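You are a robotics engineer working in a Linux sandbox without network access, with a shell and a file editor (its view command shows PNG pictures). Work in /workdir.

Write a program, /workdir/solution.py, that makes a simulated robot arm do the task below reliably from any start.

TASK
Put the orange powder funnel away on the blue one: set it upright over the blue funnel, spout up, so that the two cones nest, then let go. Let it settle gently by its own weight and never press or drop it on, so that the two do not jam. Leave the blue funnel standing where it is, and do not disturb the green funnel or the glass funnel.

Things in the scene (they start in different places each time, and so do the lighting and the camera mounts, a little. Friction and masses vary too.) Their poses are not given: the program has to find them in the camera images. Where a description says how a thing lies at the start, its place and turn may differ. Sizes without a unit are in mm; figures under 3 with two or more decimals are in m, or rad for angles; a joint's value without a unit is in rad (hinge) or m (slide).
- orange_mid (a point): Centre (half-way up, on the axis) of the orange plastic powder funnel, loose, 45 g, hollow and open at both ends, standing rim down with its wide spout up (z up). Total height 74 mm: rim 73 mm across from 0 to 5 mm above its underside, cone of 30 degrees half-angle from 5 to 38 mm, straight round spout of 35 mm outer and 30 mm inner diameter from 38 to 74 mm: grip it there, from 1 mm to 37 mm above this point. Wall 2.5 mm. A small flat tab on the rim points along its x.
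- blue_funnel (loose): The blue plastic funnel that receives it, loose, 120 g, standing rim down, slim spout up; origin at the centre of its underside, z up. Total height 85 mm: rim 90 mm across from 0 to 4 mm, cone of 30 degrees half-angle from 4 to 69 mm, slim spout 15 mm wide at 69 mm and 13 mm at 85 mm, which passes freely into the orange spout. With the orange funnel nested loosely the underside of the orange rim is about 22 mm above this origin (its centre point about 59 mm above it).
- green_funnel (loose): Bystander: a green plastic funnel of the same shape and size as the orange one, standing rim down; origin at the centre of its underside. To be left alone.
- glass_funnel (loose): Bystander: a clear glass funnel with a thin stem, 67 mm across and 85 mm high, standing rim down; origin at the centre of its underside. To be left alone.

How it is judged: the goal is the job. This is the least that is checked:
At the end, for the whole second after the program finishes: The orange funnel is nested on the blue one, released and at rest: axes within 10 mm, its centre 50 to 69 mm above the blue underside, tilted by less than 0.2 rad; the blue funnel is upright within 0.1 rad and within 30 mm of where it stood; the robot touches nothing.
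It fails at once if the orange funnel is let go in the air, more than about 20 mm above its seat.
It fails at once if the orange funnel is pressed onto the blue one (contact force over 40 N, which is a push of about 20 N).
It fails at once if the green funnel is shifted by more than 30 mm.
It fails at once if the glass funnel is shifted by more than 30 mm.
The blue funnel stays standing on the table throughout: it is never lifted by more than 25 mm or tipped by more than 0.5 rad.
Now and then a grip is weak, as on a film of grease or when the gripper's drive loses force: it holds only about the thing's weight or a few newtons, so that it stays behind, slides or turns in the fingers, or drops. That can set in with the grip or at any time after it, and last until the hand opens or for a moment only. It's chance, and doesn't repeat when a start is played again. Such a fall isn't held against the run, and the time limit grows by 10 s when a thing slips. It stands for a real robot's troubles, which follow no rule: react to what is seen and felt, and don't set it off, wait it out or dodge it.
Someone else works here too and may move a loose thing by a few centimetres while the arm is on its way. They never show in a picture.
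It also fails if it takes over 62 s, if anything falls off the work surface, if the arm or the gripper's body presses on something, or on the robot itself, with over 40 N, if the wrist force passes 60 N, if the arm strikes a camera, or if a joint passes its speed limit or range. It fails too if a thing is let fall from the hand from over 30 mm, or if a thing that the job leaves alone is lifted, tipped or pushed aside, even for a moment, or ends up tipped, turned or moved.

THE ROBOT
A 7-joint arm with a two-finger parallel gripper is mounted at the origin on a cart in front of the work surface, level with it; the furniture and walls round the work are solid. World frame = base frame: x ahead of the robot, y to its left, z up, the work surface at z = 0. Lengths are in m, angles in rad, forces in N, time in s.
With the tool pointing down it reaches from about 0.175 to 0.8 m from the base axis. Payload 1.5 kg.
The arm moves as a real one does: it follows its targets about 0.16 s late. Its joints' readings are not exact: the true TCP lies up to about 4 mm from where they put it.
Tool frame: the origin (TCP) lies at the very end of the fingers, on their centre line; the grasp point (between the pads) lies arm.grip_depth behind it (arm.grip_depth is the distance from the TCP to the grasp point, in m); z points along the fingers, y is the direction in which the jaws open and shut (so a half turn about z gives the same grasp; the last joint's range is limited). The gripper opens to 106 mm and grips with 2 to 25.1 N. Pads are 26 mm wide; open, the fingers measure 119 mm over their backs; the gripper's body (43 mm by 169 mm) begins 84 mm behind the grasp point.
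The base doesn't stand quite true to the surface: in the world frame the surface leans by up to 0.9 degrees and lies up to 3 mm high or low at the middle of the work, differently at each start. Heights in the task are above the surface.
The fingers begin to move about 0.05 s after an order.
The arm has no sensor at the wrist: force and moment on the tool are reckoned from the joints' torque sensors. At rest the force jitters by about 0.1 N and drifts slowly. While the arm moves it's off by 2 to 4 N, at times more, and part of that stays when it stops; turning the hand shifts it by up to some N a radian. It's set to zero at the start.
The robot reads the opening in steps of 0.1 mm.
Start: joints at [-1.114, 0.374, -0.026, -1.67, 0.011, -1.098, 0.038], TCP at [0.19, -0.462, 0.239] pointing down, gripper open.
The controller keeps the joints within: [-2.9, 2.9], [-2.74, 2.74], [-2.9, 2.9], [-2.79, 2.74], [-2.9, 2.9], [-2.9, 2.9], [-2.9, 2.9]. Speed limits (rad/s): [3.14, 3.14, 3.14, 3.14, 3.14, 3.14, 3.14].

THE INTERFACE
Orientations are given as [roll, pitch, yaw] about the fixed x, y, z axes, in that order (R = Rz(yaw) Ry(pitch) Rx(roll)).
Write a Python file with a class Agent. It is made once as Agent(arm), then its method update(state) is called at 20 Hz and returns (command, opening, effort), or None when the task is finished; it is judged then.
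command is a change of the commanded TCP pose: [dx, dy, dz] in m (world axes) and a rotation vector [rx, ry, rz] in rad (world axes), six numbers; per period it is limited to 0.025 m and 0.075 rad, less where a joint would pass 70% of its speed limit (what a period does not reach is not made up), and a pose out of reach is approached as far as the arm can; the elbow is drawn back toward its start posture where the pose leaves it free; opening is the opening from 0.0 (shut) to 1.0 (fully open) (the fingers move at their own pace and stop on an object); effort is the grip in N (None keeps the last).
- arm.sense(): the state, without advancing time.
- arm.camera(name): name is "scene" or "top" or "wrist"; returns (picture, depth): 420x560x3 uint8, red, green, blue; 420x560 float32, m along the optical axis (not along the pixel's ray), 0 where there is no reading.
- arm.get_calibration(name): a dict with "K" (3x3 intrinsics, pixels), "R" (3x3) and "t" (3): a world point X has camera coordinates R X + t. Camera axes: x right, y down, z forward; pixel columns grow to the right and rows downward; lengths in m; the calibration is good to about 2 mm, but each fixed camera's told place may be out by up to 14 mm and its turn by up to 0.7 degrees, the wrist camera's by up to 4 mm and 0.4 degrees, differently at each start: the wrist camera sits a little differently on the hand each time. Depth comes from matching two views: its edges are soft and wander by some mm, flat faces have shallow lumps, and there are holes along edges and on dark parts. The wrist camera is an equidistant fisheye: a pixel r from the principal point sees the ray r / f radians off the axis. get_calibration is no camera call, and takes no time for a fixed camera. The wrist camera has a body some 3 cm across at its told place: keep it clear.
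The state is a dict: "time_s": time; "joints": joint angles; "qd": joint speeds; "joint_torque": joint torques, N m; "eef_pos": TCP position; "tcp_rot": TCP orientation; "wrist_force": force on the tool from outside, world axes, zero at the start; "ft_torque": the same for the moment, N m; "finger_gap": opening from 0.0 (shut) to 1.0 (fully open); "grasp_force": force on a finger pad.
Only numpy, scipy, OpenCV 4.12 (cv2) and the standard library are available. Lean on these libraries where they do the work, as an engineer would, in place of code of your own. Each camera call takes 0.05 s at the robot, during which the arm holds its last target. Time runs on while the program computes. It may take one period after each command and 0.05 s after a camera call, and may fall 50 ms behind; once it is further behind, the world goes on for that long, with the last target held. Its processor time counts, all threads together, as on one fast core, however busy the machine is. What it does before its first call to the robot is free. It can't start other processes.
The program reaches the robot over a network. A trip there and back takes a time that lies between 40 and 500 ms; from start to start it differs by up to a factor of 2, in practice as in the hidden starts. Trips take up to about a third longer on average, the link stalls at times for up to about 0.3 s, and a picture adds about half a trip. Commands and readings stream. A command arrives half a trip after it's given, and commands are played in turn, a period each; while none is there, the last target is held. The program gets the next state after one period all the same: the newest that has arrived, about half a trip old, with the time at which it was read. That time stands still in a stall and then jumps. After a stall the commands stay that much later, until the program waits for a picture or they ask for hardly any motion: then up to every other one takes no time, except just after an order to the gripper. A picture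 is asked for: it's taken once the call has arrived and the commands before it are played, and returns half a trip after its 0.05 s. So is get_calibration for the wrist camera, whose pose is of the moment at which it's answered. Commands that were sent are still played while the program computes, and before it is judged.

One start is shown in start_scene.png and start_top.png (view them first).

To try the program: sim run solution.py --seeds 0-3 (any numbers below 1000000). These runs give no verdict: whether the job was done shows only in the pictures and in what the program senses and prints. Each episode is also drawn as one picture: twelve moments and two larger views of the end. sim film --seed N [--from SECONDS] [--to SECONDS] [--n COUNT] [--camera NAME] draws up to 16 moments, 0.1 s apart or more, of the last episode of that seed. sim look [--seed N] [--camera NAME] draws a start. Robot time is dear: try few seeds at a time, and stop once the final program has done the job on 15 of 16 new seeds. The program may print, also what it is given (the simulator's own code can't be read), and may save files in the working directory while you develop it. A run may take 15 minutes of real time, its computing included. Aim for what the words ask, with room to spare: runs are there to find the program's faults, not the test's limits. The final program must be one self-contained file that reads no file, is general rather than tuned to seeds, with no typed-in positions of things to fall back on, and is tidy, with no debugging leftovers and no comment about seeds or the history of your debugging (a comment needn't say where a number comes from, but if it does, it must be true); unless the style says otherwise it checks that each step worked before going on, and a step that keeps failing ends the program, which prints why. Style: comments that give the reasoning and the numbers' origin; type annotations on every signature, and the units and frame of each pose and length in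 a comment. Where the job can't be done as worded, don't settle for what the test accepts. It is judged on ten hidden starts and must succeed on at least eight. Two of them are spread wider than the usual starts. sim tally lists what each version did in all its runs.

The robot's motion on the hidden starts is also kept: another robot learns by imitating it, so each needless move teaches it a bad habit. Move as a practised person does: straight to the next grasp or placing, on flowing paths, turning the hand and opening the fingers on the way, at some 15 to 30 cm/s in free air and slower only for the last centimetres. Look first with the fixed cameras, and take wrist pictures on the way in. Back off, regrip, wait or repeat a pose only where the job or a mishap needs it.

View /workdir/start_scene.png

View /workdir/start_top.png

```bash
cd /workdir; ls -la; sim --help; sim run --help; sim look --help; sim film --help; nproc; python3 -c "import scipy,cv2,numpy;print(scipy.__version__,numpy.__version__)"; python3 -c "import matplotlib"
```

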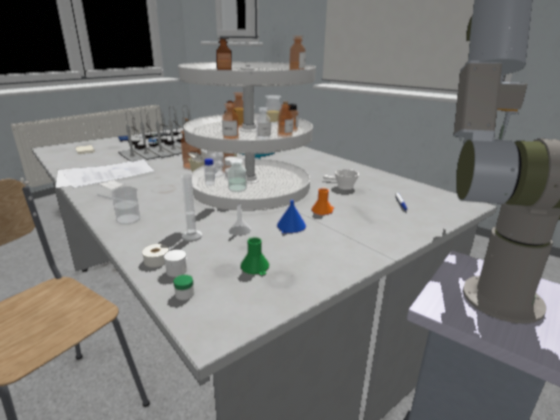

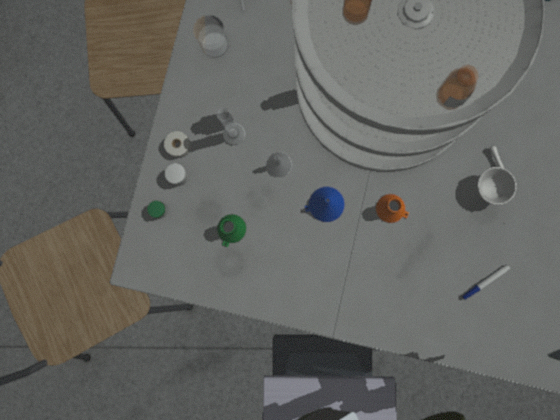

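```text
total 616
drwxr-xr-x  3 agent agent   4096 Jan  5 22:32 .
drwxr-xr-x 23 root  root    4096 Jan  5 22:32 ..
drwxr-xr-x  2 agent agent   4096 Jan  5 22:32 pics
-rw-r--r--  1 agent agent 239160 Jan  1  1970 start_scene.png
-rw-r--r--  1 agent agent 374205 Jan  1  1970 start_top.png
usage: sim [-h] {run,look,film,tally} ...

positional arguments:
  {run,look,film,tally}

options:
  -h, --help            show this help message and exit
usage: sim run [-h] [--seeds SEEDS] [--film] program

positional arguments:
  program

options:
  -h, --help     show this help message and exit
  --seeds SEEDS
  --film
usage: sim look [-h] [--seed SEED] [--camera CAMERA]

options:
  -h, --help       show this help message and exit
  --seed SEED
  --camera CAMERA
usage: sim film [-h] [--seed SEED] [--from START] [--to STOP] [--n N]
                [--camera CAMERA]

options:
  -h, --help       show this help message and exit
  --seed SEED
  --from START
  --to STOP
  --n N
  --camera CAMERA
4
1.16.1 2.3.5
Traceback (most recent call last):
  File "<string>", line 1, in <module>
    import matplotlib
ModuleNotFoundError: No module named 'matplotlib'
```

```bash
cd /workdir; for s in 1 2 3 4 5 6 7 8; do sim look --seed $s --camera top; done; sim look --seed 1 --camera wrist; sim look --seed 1; ls pics; sim tally
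```

```text
picture: /workdir/pics/look_1.png
picture: /workdir/pics/look_2.png
picture: /workdir/pics/look_3.png
picture: /workdir/pics/look_4.png
picture: /workdir/pics/look_5.png
picture: /workdir/pics/look_6.png
picture: /workdir/pics/look_7.png
picture: /workdir/pics/look_8.png
picture: /workdir/pics/look_9.png
picture: /workdir/pics/look_10.png
look_1.png
look_10.png
look_2.png
look_3.png
look_4.png
look_5.png
look_6.png
look_7.png
look_8.png
look_9.png
no runs yet
```

```bash
cd /workdir; python3 -c "
import cv2,numpy as np
im=[cv2.imread(f'pics/look_{i}.png') for i in range(1,10)]
print([i.shape for i in im])
im=[cv2.resize(i,(560,420)) for i in im]
cv2.imwrite('/tmp/m.png',np.vstack([np.hstack(im[i:i+3]) for i in (0,3,6)]))"
```

View /tmp/m.png

```text
[(420, 560, 3), (420, 560, 3), (420, 560, 3), (420, 560, 3), (420, 560, 3), (420, 560, 3), (420, 560, 3), (420, 560, 3), (420, 560, 3)]
```

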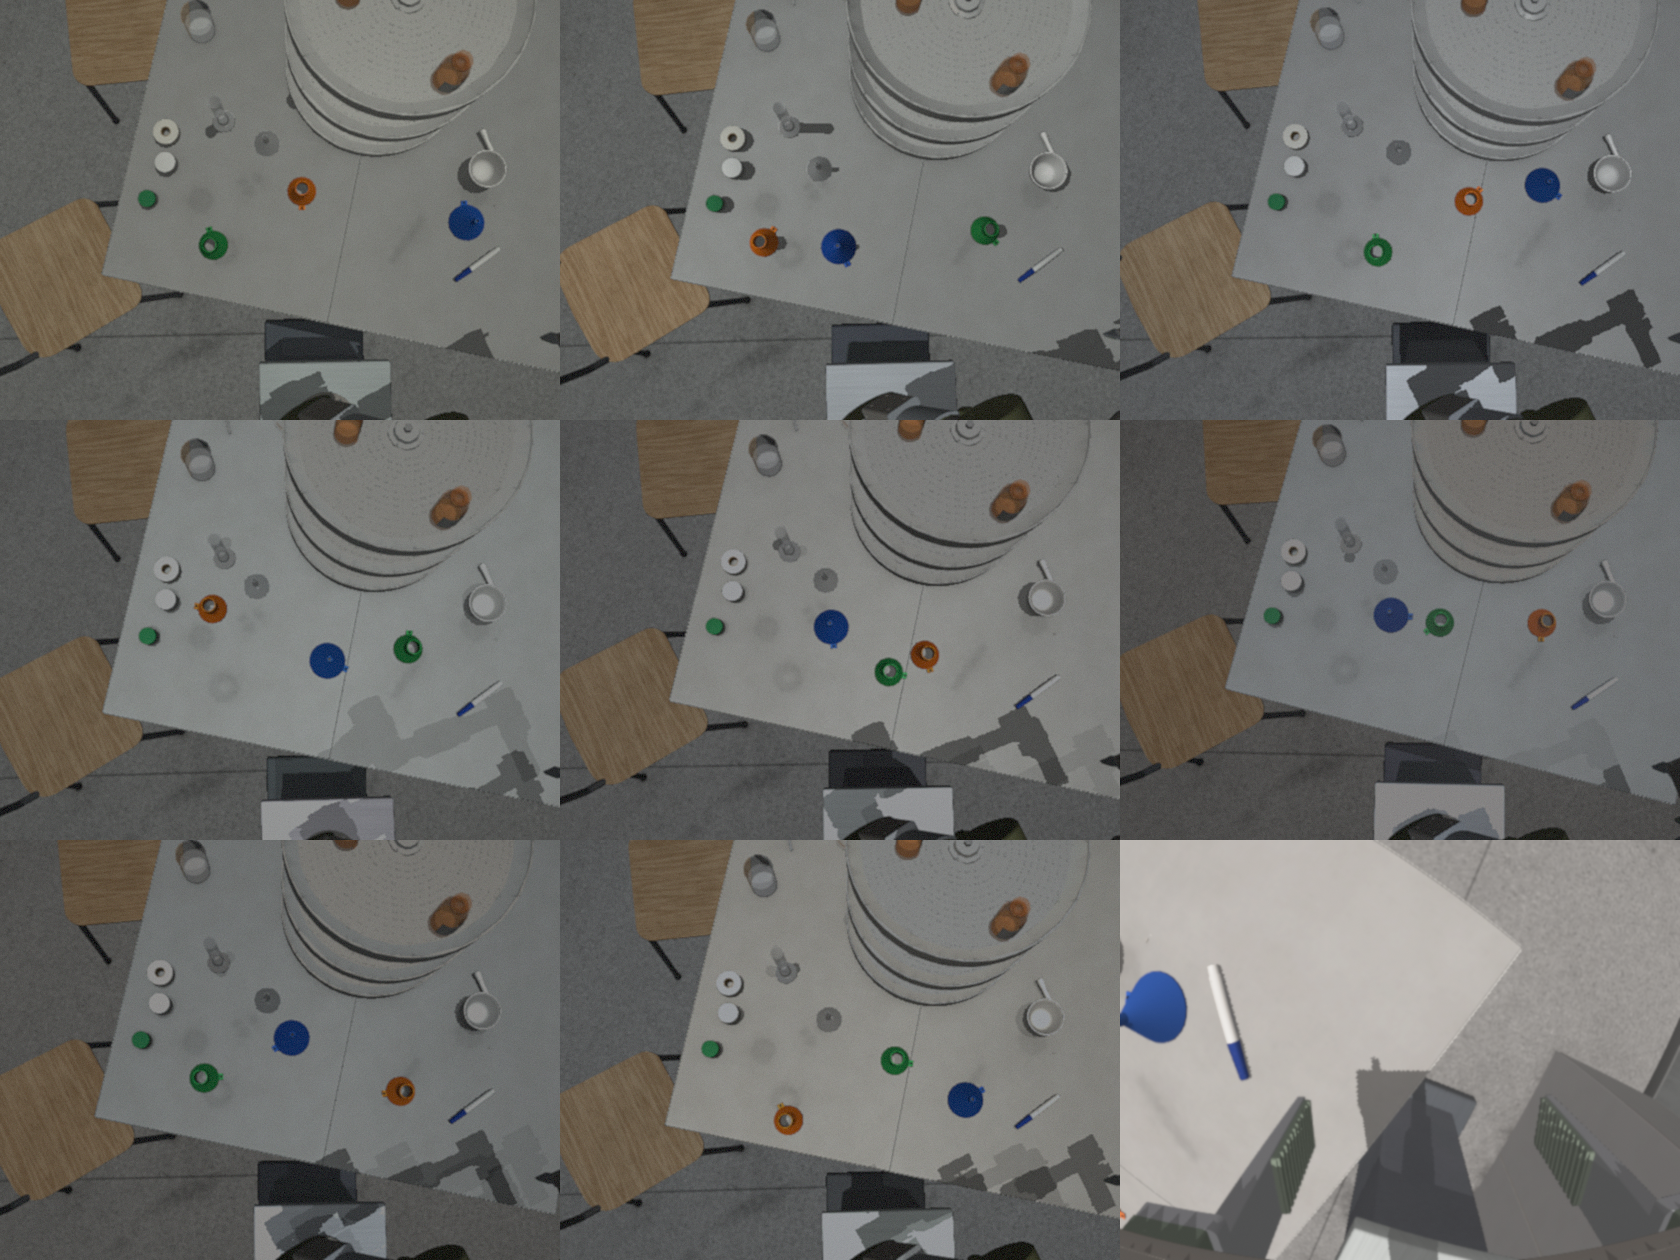

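```bash
cd /workdir; mkdir -p dev data; cat > dev/probe.py <<'E'
import numpy as np, pickle, time
class Agent:
    def __init__(s, arm):
        s.arm=arm; s.n=0
        print([a for a in dir(arm) if not a.startswith('_')], arm.grip_depth)
    def update(s, st):
        if s.n==0:
            print(st)
            d={'st':st}
            for c in ('top','scene','wrist'):
                d[c]=(*s.arm.camera(c),)
                print(c,s.arm.sense()['time_s'])
                d[c]+=(s.arm.get_calibration(c),)
                print(c,s.arm.sense()['time_s'], d[c][2])
            pickle.dump(d,open('data/p_%d.pkl'%int(time.time()*10),'wb'))
        s.n+=1
        print(s.n, st['time_s'], np.round(st['eef_pos'],4), np.round(st['wrist_force'],2), st['finger_gap'])
        if s.n>36: return None
        return ([0,0,0.008 if 3<=s.n<13 else 0,0,0,0],1.0 if s.n<3 else 0.0,None)
E
sim run dev/probe.py --seeds 3; ls data
```

```text
seed 3: ran (4.31 s)
  peaks (forces smoothed over 0.04 s; joint_speed as a share of its limit): {'wrist_N': 0.96, 'joint_speed': 0.13}
  printed:
    ['IKError', 'camera', 'get_calibration', 'grip_depth', 'sense'] 0.0115
    {'time_s': 0.0, 'joints': array([-1.11343725,  0.37383069, -0.02511345, -1.66968607,  0.0128606 ,
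           -1.09844831,  0.03781332]), 'qd': array([-0.00270682,  0.00057156, -0.00249306, -0.00053502, -0.00116155,
            0.00015901,  0.0002527 ]), 'joint_torque': array([-4.24673230e-01, -2.59620196e+01, -1.81259607e+00,  1.05623729e+01,
           -6.84142816e-01,  6.27052441e-02,  6.79622395e-03]), 'eef_pos': array([ 0.19117763, -0.46197762,  0.23832973]), 'tcp_rot': array([-3.13932281e+00,  3.31088526e-04, -1.18048379e+00]), 'wrist_force': array([0., 0., 0.]), 'ft_torque': array([-0.00366232, -0.00509129, -0.00778547]), 'grasp_force': 0.0, 'finger_gap': 0.9998678996036988}
    top 0.2167
    top 0.2167 {'K': array([[548.02803781,   0.        , 295.87047472],
           [  0.        , 548.02803781, 203.82421421],
           [  0.        ,   0.        ,   1.        ]]), 'R': array([[-0.0121415 , -0.9999195 , -0.00368559],
           [-0.99460499,  0.01245655, -0.10298422],
           [ 0.10302184,  0.00241533, -0.99467616]]), 't': array([0.07400802, 0.54333939, 1.33187204])}
    scene 0.5167
    scene 0.5167 {'K': array([[373.85241757,   0.        , 278.4978125 ],
           [  0.        , 373.85241757, 210.86565854],
           [  0.        ,   0.        ,   1.        ]]), 'R': array([[-0.80127163, -0.59826483,  0.00655509],
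           [-0.26540035,  0.34559567, -0.90007016],
           [ 0.53621491, -0.72294041, -0.4356957 ]]), 't': array([0.49067747, 0.17077572, 0.82634273])}
    wrist 0.8333
    wrist 1.0167 {'K': array([[372.46647996,   0.        , 277.88887182],
           [  0.        , 372.46647996, 211.62048834],
           [  0.        ,   0.        ,   1.        ]]), 'R': array([[-0.92453433, -0.38108762, -0.0029136 ],
           [-0.36623067,  0.88632418,  0.28338055],
           [-0.10541042,  0.2630621 , -0.95900311]]), 't': array([0.01661664, 0.44227114, 0.538715  ])}
    1 0.0 [ 0.1912 -0.462   0.2383] [0. 0. 0.] 0.9998678996036988
    2 1.0667 [ 0.1912 -0.462   0.2384] [-0.15 -0.84 -0.5 ] 0.9998678996036988
    3 1.1083 [ 0.1912 -0.462   0.2384] [-0.18 -0.83 -0.44] 0.9998678996036988
    4 1.1667 [ 0.1912 -0.462   0.2384] [ 0.01 -0.67 -0.61] 0.9998678996036988
    5 1.2167 [ 0.1912 -0.462   0.2384] [-0.14 -0.92 -0.53] 0.9998678996036988
    6 1.2583 [ 0.1912 -0.462   0.2384] [-0.1  -0.83 -0.55] 0.9998678996036988
    7 1.3167 [ 0.1912 -0.462   0.2384] [-0.1  -0.78 -0.55] 0.9998678996036988
    8 1.3667 [ 0.1912 -0.462   0.2384] [-0.09 -0.93 -0.76] 0.9915455746367239
    9 1.4167 [ 0.191  -0.4614  0.2399] [ 0.6  -0.52 -2.86] 0.9285336856010566
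    10 1.4667 [ 0.1907 -0.4612  0.2444] [-0.03 -1.06 -2.79] 0.8381770145310437
    11 1.5167 [ 0.1905 -0.462   0.2514] [-0.26 -2.76 -2.5 ] 0.7383091149273447
    12 1.5583 [ 0.1905 -0.4626  0.2578] [-0.84 -0.54 -2.67] 0.6515191545574637
    13 1.6083 [ 0.1906 -0.4626  0.2654] [-1.79 -1.4  -2.42] 0.5480845442536327
    14 1.6583 [ 0.1907 -0.4626  0.2731] [-0.65  0.61 -3.02] 0.4422721268163804
    15 1.7 [ 0.1907 -0.4626  0.2797] [-1.27 -0.56 -2.15] 0.3554821664464993
    16 1.7583 [ 0.1907 -0.4626  0.2889] [ 0.07 -1.08 -1.25] 0.23183619550858653
    17 1.8167 [ 0.1907 -0.4626  0.2982] [ 0.27 -2.3  -3.05] 0.1093791281373844
    18 1.8667 [ 0.1907 -0.4627  0.3062] [ 0.78 -0.94 -2.87] 0.038044914134742404
    19 1.9167 [ 0.1908 -0.4632  0.3127] [-0.42 -1.44 -2.14] 0.013077939233817702
    20 1.9667 [ 0.1907 -0.4632  0.3162] [ 0.72 -2.09 -2.07] 0.0047556142668428005
    21 2.0083 [ 0.1905 -0.4628  0.3172] [ 0.67 -1.75 -3.05] 0.0047556142668428005
    22 2.0667 [ 0.1903 -0.4623  0.3174] [ 0.81 -1.69 -3.76] 0.0047556142668428005
    23 2.1167 [ 0.1902 -0.4621  0.3177] [ 0.51 -2.01 -3.74] 0.0047556142668428005
    24 2.1583 [ 0.1901 -0.4622  0.318 ] [ 0.33 -2.1  -3.38] 0.0047556142668428005
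    25 2.2 [ 0.1901 -0.4623  0.3181] [ 0.01 -1.8  -3.61] 0.0047556142668428005
    26 2.2583 [ 0.19   -0.4623  0.3181] [ 0.04 -1.54 -3.69] 0.0047556142668428005
    27 2.3083 [ 0.19   -0.4623  0.3182] [-0.19 -1.71 -3.51] 0.0047556142668428005
    28 2.3667 [ 0.19   -0.4624  0.3183] [-0.1  -1.71 -3.55] 0.0047556142668428005
    29 2.4167 [ 0.19   -0.4624  0.3183] [-0.16 -1.87 -3.58] 0.0047556142668428005
    30 2.4667 [ 0.19   -0.4624  0.3183] [-0.14 -1.76 -3.65] 0.0047556142668428005
    31 2.5083 [ 0.19   -0.4624  0.3183] [-0.15 -1.82 -3.72] 0.0047556142668428005
    32 2.5667 [ 0.19   -0.4625  0.3183] [-0.2  -1.75 -3.6 ] 0.0047556142668428005
    33 2.6 [ 0.19   -0.4625  0.3183] [-0.18 -1.71 -3.64] 0.0047556142668428005
    34 2.6667 [ 0.19   -0.4625  0.3184] [-0.38 -1.67 -3.7 ] 0.0047556142668428005
    35 2.7167 [ 0.19   -0.4625  0.3183] [-0.4  -1.7  -3.67] 0.0047556142668428005
    36 2.7667 [ 0.19   -0.4625  0.3183] [-0.4  -1.83 -3.71] 0.0047556142668428005
    37 2.8083 [ 0.19   -0.4625  0.3184] [-0.24 -2.04 -3.59] 0.0047556142668428005
seed 3 drawn, picture: /workdir/pics/film_1_3.png
1 run
p_17991883657.pkl
```

```bash
cd /workdir; cat > dev/a.py <<'E'
import pickle,glob,numpy as np,cv2
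from scipy.spatial.transform import Rotation as Ro
np.set_printoptions(precision=4,suppress=True)
d=pickle.load(open(sorted(glob.glob('data/p_*'))[0],'rb'))
st=d['st'];Rt=Ro.from_euler('xyz',st['tcp_rot']).as_matrix()
rows=[]
hm=np.zeros((550,700),np.float32)-1
for c in ('top','scene','wrist'):
    im,dp,cal=d[c];K,R,t=cal['K'],cal['R'],cal['t']
    C=-R.T@t;print(c,C)
    v,u=np.mgrid[:420,:560];x=(u-K[0,2])/K[0,0];y=(v-K[1,2])/K[1,1]
    if c=='wrist':
        print(Rt.T@(C-st['eef_pos']),Rt.T@R.T)
        r=np.hypot(x,y);s=np.tan(r)/r;x=x*s;y=y*s;print(dp[dp>0].min())
    P=np.dstack([x*dp,y*dp,dp])@R+C
    z=cv2.applyColorMap(np.clip((P[...,2]+.02)/.14*255,0,255).astype(np.uint8),cv2.COLORMAP_TURBO);z[dp==0]=0
    rows.append(np.vstack([im[...,::-1],z]))
    if c!='wrist':
        Q=P[dp>0];i=((1.2-Q[:,0])/.002).astype(int);j=((.7-Q[:,1])/.002).astype(int);k=(i>=0)&(i<550)&(j>=0)&(j<700)
        np.maximum.at(hm,(i[k],j[k]),Q[k,2])
cv2.imwrite('/tmp/m.png',np.hstack(rows))
hm=cv2.dilate(hm,np.ones((2,2)))
h=cv2.applyColorMap(np.clip((hm+.03)/.55*255,0,255).astype(np.uint8),cv2.COLORMAP_TURBO)
h[::50]=255;h[:,::50]=255
cv2.imwrite('/tmp/h.png',cv2.resize(h,None,fx=2,fy=2))
E
python3 dev/a.py
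```

View /tmp/m.png

View /tmp/h.png

View /workdir/pics/film_1_3.png

```text
top [0.4041 0.064  1.381 ]
scene [-0.0046  0.8319  0.5105]
wrist [ 0.2341 -0.5274  0.3913]
[ 0.0768 -0.0152 -0.153 ] [[ 0.0007 -0.9591 -0.2831]
 [ 1.      0.0008 -0.0004]
 [ 0.0006 -0.2831  0.9591]]
0.051902823
```

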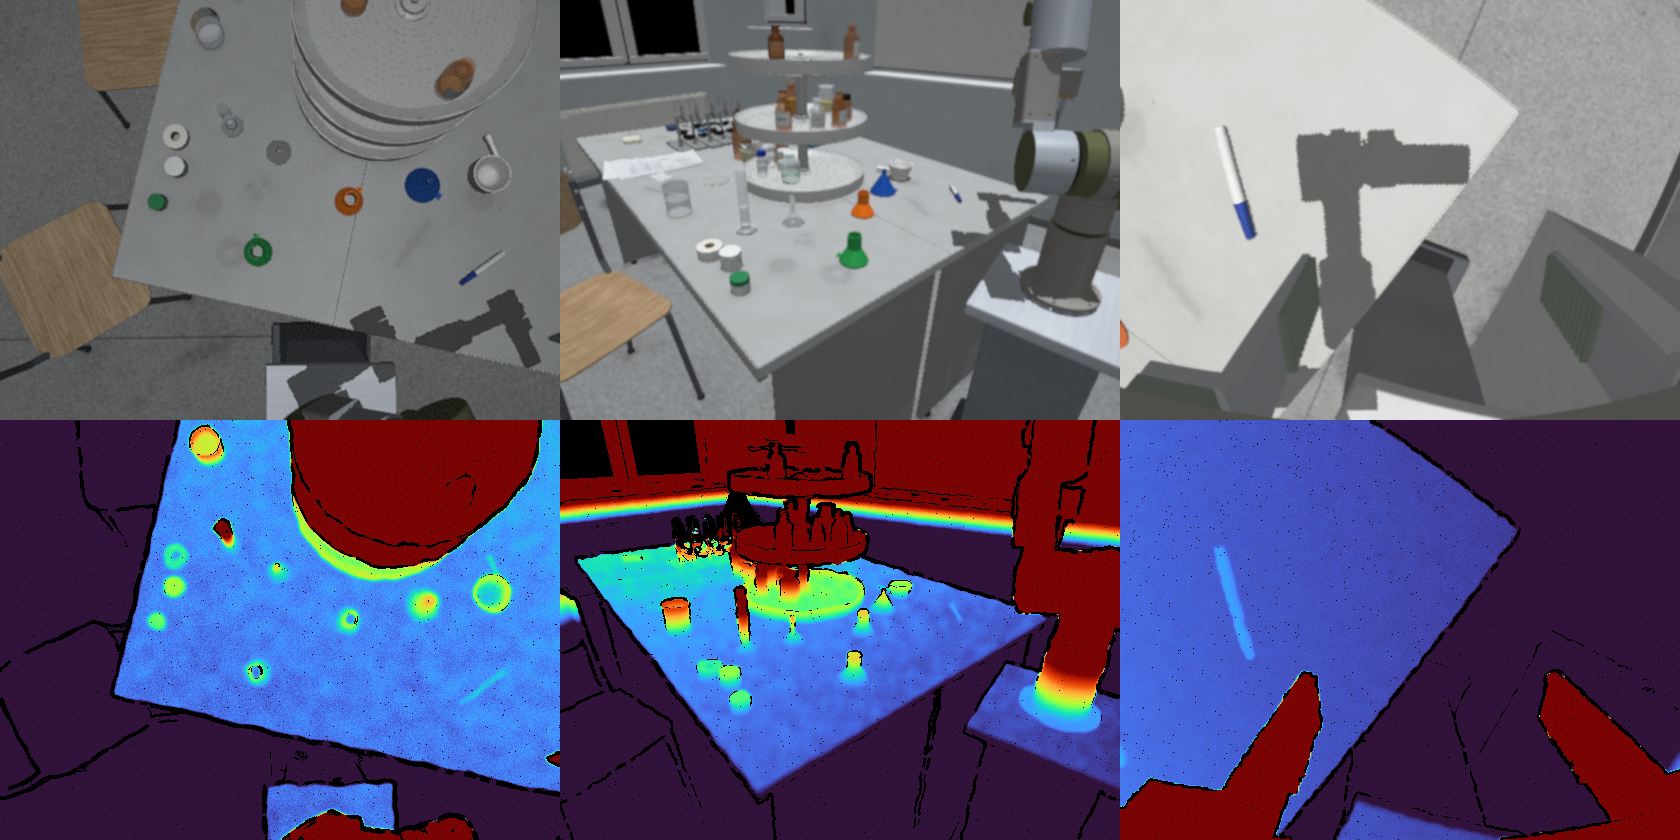

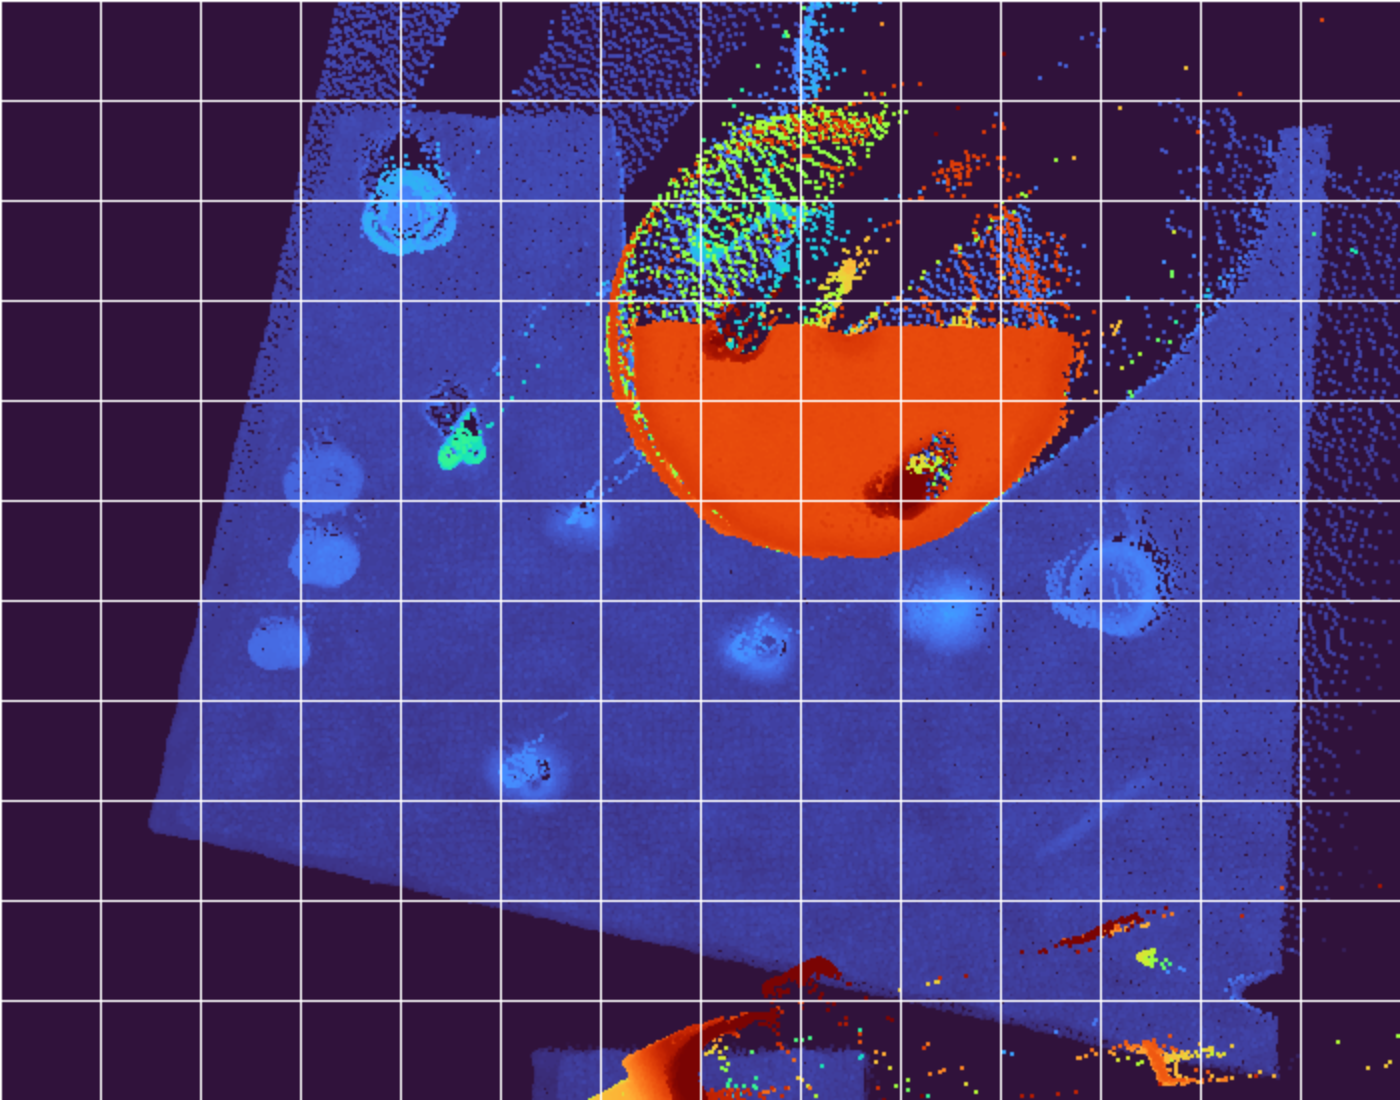

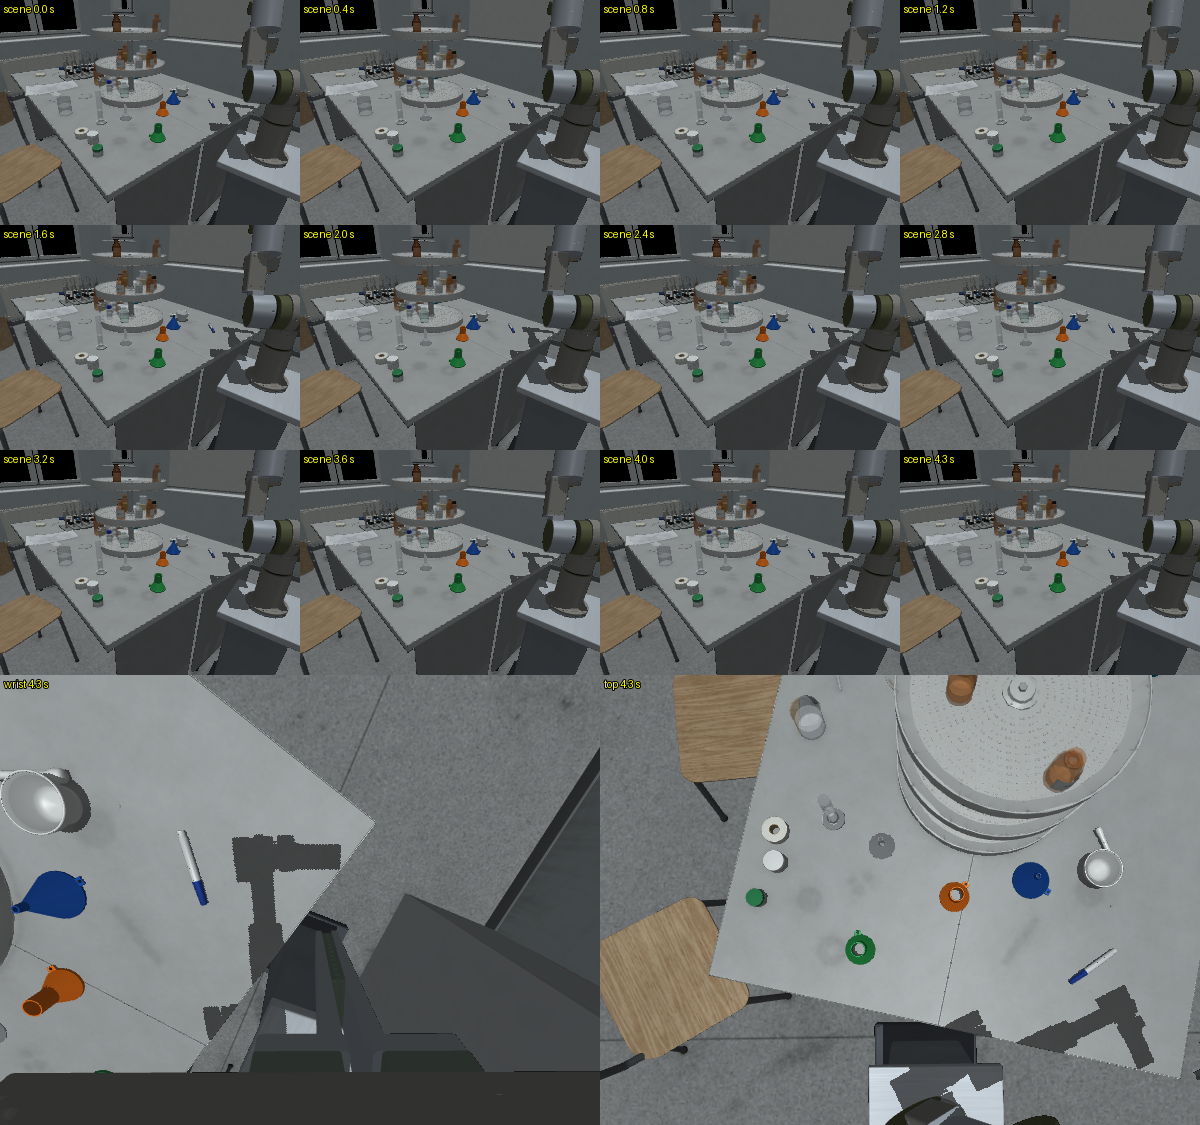

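```bash
cd /workdir; cat > dev/probe2.py <<'E'
import numpy as np, pickle, cv2
from scipy.spatial.transform import Rotation as Ro
def hand(yaw,tilt): return Ro.from_euler('z',yaw)*Ro.from_euler('y',-tilt)*Ro.from_euler('x',np.pi)
class Agent:
    def __init__(s, arm):
        s.arm=arm; s.g=None; s.log=[]; s.pics=[]; s.o=1.0
    def update(s, st):
        s.st=st; 
        if s.g is None:
            s.p=st['eef_pos'].copy(); s.R=Ro.from_euler('xyz',st['tcp_rot']); s.g=s.run()
        s.log.append(dict(st,cp=s.p.copy(),cR=s.R.as_matrix()))
        c=next(s.g,None)
        if c is None:
            pickle.dump((s.log,s.pics),open('data/q.pkl','wb')); return None
        return c,s.o,12
    def pic(s,tag,*cs):
        for c in cs:
            im,d=s.arm.camera(c); st=s.arm.sense(); cal=s.arm.get_calibration(c)
            s.pics.append((tag,c,im,d,cal,st,s.arm.sense()))
        return im,d,cal
    def move(s,p,R,w=4,v=.2):
        d=np.array(p)-s.p; r=(R*s.R.inv()).as_rotvec()
        n=int(max(np.linalg.norm(d)/v,np.linalg.norm(r)/.7,.6)*20); u=np.linspace(0,1,n+1); u=u**3*(10-15*u+6*u*u)
        for k in np.diff(u):
            s.p=s.p+d*k; s.R=Ro.from_rotvec(r*k)*s.R
            yield np.r_[d*k,r*k]
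        for _ in range(w): yield np.zeros(6)
    def find(s,im,dp,cal,lo,hi,fish):
        K,R,t=cal['K'],cal['R'],cal['t']
        v,u=np.mgrid[:420,:560];x=(u-K[0,2])/K[0,0];y=(v-K[1,2])/K[1,1]
        if fish: r=np.hypot(x,y);k=np.tan(r)/r;x=x*k;y=y*k
        P=(np.dstack([x*dp,y*dp,dp])-t)@R
        h=cv2.cvtColor(im,cv2.COLOR_RGB2HSV)
        m=(h[...,0]>=lo)&(h[...,0]<=hi)&(h[...,1]>120)&(dp>0)&(abs(P[...,2]-.04)<.06)
        n,l,stt,_=cv2.connectedComponentsWithStats(m.astype(np.uint8))
        Q=P[l==1+np.argmax(stt[1:,4])]
        if fish and lo<50: Q=Q[Q[:,2]>np.percentile(Q[:,2],99)-.008]
        c=(np.percentile(Q,2,0)+np.percentile(Q,98,0))/2; print(c); return c
    def run(s):
        s.pic('start','scene','wrist'); a=s.pic('start','top')
        o=s.find(*a,5,20,0); b=s.find(*a,100,125,0)
        yield from s.move([.38,.0,.16],hand(0,0),0)
        yield from s.move([.42,.25,.12],hand(.5,0)); s.pic('h1','scene','top','wrist')
        yield from s.move([.42,.25,.12],hand(-1.0,0)); s.pic('h2','scene','top')
        yield from s.move([.42,.2,.14],hand(-1.0,.7)); s.pic('h3','scene','top','wrist')
        yield from s.move([*o[:2],.13],hand(-.3,.35)); s.pic('pre_t','wrist')
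        s.o=.7
        yield from s.move([*o[:2],.13],hand(-.3,0),0); a=s.pic('pre','wrist')
        o2=s.find(*a,5,20,1); b=b+o2-o
        yield from s.move([*o2[:2],.045],hand(-.3,0),v=.08); s.pic('at','wrist')
        s.o=0
        for _ in range(16): yield np.zeros(6)
        s.pic('grip','wrist')
        yield from s.move([*o2[:2],.155],hand(-.3,0)); s.pic('up','wrist')
        yield from s.move([b[0]-.04,b[1]-.02,.155],hand(.2,0)); s.pic('near','wrist')
        yield from s.move([b[0],b[1],.15],hand(.2,0)); s.pic('over','wrist','scene','top')
        yield from s.move([b[0],b[1],.10],hand(.2,0),v=.06); s.pic('half','wrist')
        yield from s.move([b[0],b[1],.073],hand(.2,0),v=.02); s.pic('seat','wrist','scene')
        s.o=.6
        for _ in range(14): yield np.zeros(6)
        s.pic('rel','wrist')
        yield from s.move([b[0],b[1],.16],hand(.2,0)); s.pic('end','wrist','scene')
E
sim run dev/probe2.py --seeds 7
python3 -c "
import pickle,cv2,numpy as np
log,p=pickle.load(open('data/q.pkl','rb'))
def mont(l,f,n):
    im=[cv2.putText(x[2][...,::-1].copy(),x[0],(5,20),0,.7,(0,255,255),2) for x in l]
    while len(im)%n: im.append(im[0]*0)
    cv2.imwrite(f,np.vstack([np.hstack(im[i:i+n]) for i in range(0,len(im),n)]))
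mont([x for x in p if x[1]=='wrist'][2:],'/tmp/w.png',3)
mont([x for x in p if x[1]!='wrist'][2:11],'/tmp/s.png',3)
"
```

View /tmp/w.png

View /tmp/s.png

```text
seed 7: stopped at 16.32 s: the force at the wrist passed 60 N (16.32 s)
  peaks (forces smoothed over 0.04 s; joint_speed as a share of its limit): {'wrist_N': 62.61, 'joint_speed': 0.7}
  printed:
    [ 0.4251742  -0.19963855  0.02618446]
    [0.55870151 0.06133587 0.03738015]
    [ 0.41397241 -0.2038483   0.0678599 ]
seed 7 drawn, picture: /workdir/pics/film_2_7.png
1 run
Traceback (most recent call last):
  File "<string>", line 3, in <module>
    log,p=pickle.load(open('data/q.pkl','rb'))
                      ~~~~^^^^^^^^^^^^^^^^^^^
FileNotFoundError: [Errno 2] No such file or directory: 'data/q.pkl'
```

```text
The path /tmp/w.png does not exist. Please provide a valid path.
```

```text
The path /tmp/s.png does not exist. Please provide a valid path.
```

View /workdir/pics/film_2_7.png

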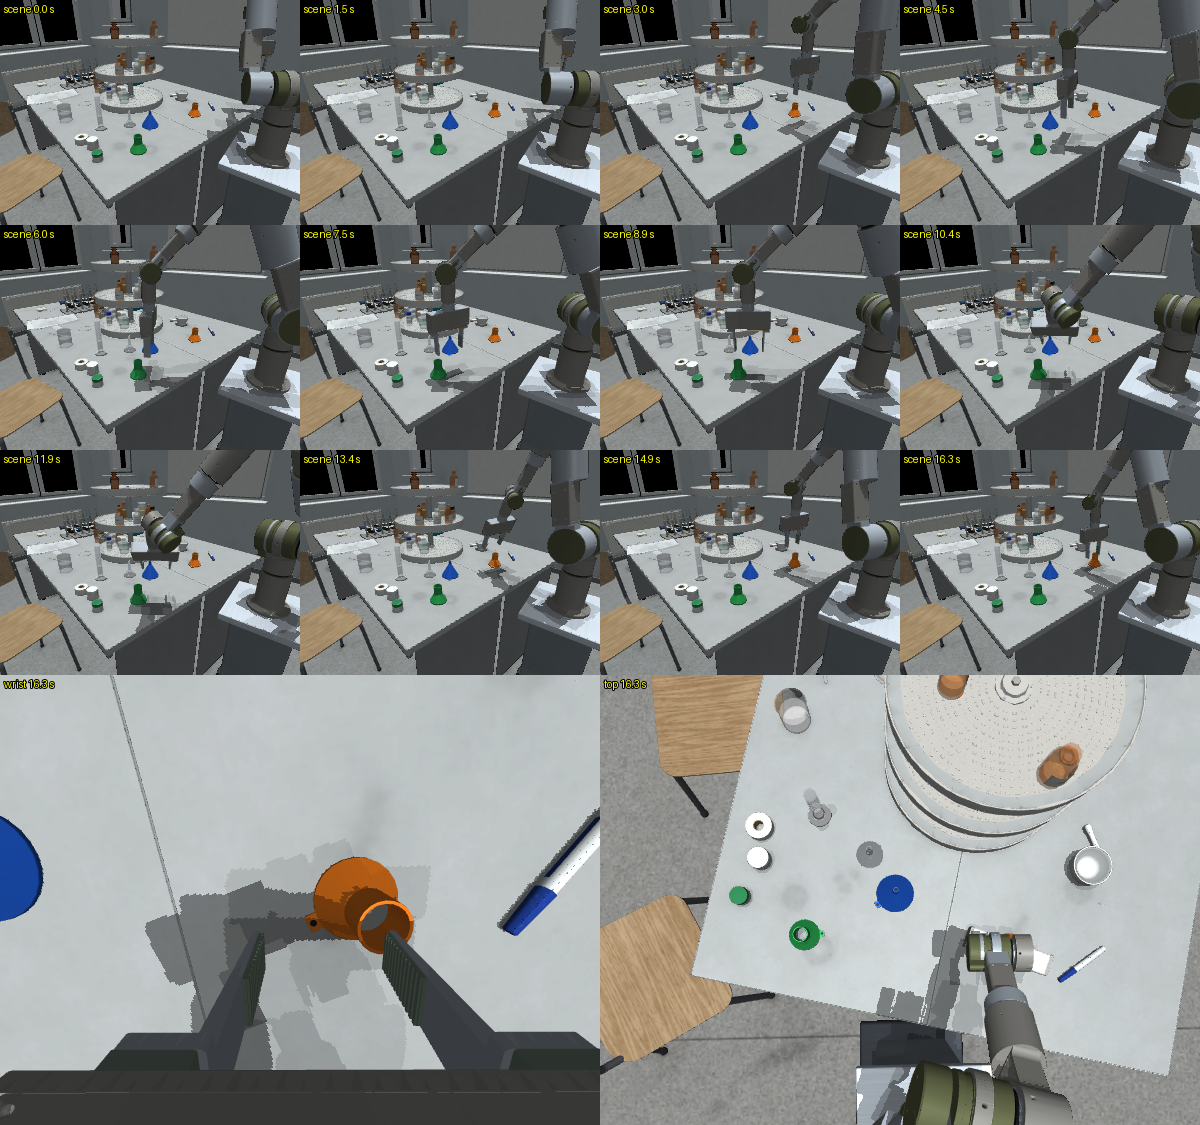

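```bash
cd /workdir; python3 - <<'E'
s=open('dev/probe2.py').read()
s=s.replace("        return im,d,cal\n","        st=s.arm.sense(); print(tag,np.round(st['eef_pos']-s.p,4),st['finger_gap'],st['grasp_force'],np.round(st['wrist_force'],1))\n        s.p=st['eef_pos'].copy(); s.R=Ro.from_euler('xyz',st['tcp_rot']); pickle.dump((s.log,s.pics),open('data/q.pkl','wb'))\n        return im,d,cal\n")
s=s.replace("hand(-1.0,.7)","hand(-1.0,.5)")
open('dev/probe2.py','w').write(s)
E
sim run dev/probe2.py --seeds 7
python3 -c "
import pickle,cv2,numpy as np
log,p=pickle.load(open('data/q.pkl','rb'))
def mont(l,f,n):
    im=[cv2.putText(x[2][...,::-1].copy(),x[0],(5,20),0,.7,(0,255,255),2) for x in l]
    while len(im)%n: im.append(im[0]*0)
    cv2.imwrite(f,np.vstack([np.hstack(im[i:i+n]) for i in range(0,len(im),n)]))
mont([x for x in p if x[1]=='wrist'][2:],'/tmp/w.png',3)
mont([x for x in p if x[1]!='wrist'][2:11],'/tmp/s.png',3)
"
```

View /tmp/w.png

View /tmp/s.png

```text
seed 7: ran (31.06 s, 0.07 s of it while the program computed)
  peaks (forces smoothed over 0.04 s; joint_speed as a share of its limit): {'wrist_N': 1.87, 'joint_speed': 0.69}
  printed:
    start [ 0.      0.     -0.0001] 0.9998678996036988 0.0 [-0.   1.2  0.4]
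    start [-0.  0. -0.] 0.9998678996036988 0.0 [0.1 1.9 0.5]
    [ 0.4251742  -0.19963855  0.02618446]
    [0.55870151 0.06133587 0.03738015]
    h1 [ 0.0005 -0.004   0.006 ] 0.9998678996036988 0.0 [-4.6  0.3  0.8]
    h2 [0.0001 0.0001 0.    ] 0.9998678996036988 0.0 [ 0.1 -1.3 -0.1]
    h3 [ 0.0001 -0.0003  0.    ] 0.9998678996036988 0.0 [-0.6  2.9 -0.7]
    pre_t [-0.0007  0.0135 -0.0002] 0.9998678996036988 0.0 [-2.9  1.2  0.6]
    pre [ 0.0003  0.0002 -0.0006] 0.7002642007926023 0.0 [-1.9 -0.1 -0.7]
    [ 0.41362891 -0.20703855  0.06871358]
    at [ 0.     -0.0001  0.0006] 0.7002642007926023 0.0 [-1.9  1.7 -0. ]
    grip [ 0.0003 -0.0002  0.    ] 0.32694848084544254 11.983024544082506 [-1.7  1.3  0.1]
    up [-0.0004  0.0002 -0.0005] 0.32694848084544254 11.974791919346899 [-1.4  0.3 -2.8]
    near [ 0.0002 -0.0005  0.0005] 0.32694848084544254 11.975030140019953 [-4.8  0.5  0.4]
    over [ 0.0001  0.0004 -0.0001] 0.32694848084544254 11.975062103010714 [-3.4  1.6 -1.2]
    half [-0.0006 -0.0001 -0.0002] 0.32694848084544254 11.975091369822621 [-4.3  1.1 -0.8]
    seat [0.0004 0.0001 0.0001] 0.32694848084544254 11.974914595517333 [-3.5  2.  -0.6]
    rel [0.0003 0.     0.0002] 0.6003963011889036 0.0 [-3.3  0.6 -0.2]
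    end [-0.0001 -0.     -0.0001] 0.6003963011889036 0.0 [-2.9  1.6 -0.9]
seed 7 drawn, picture: /workdir/pics/film_3_7.png
1 run
```

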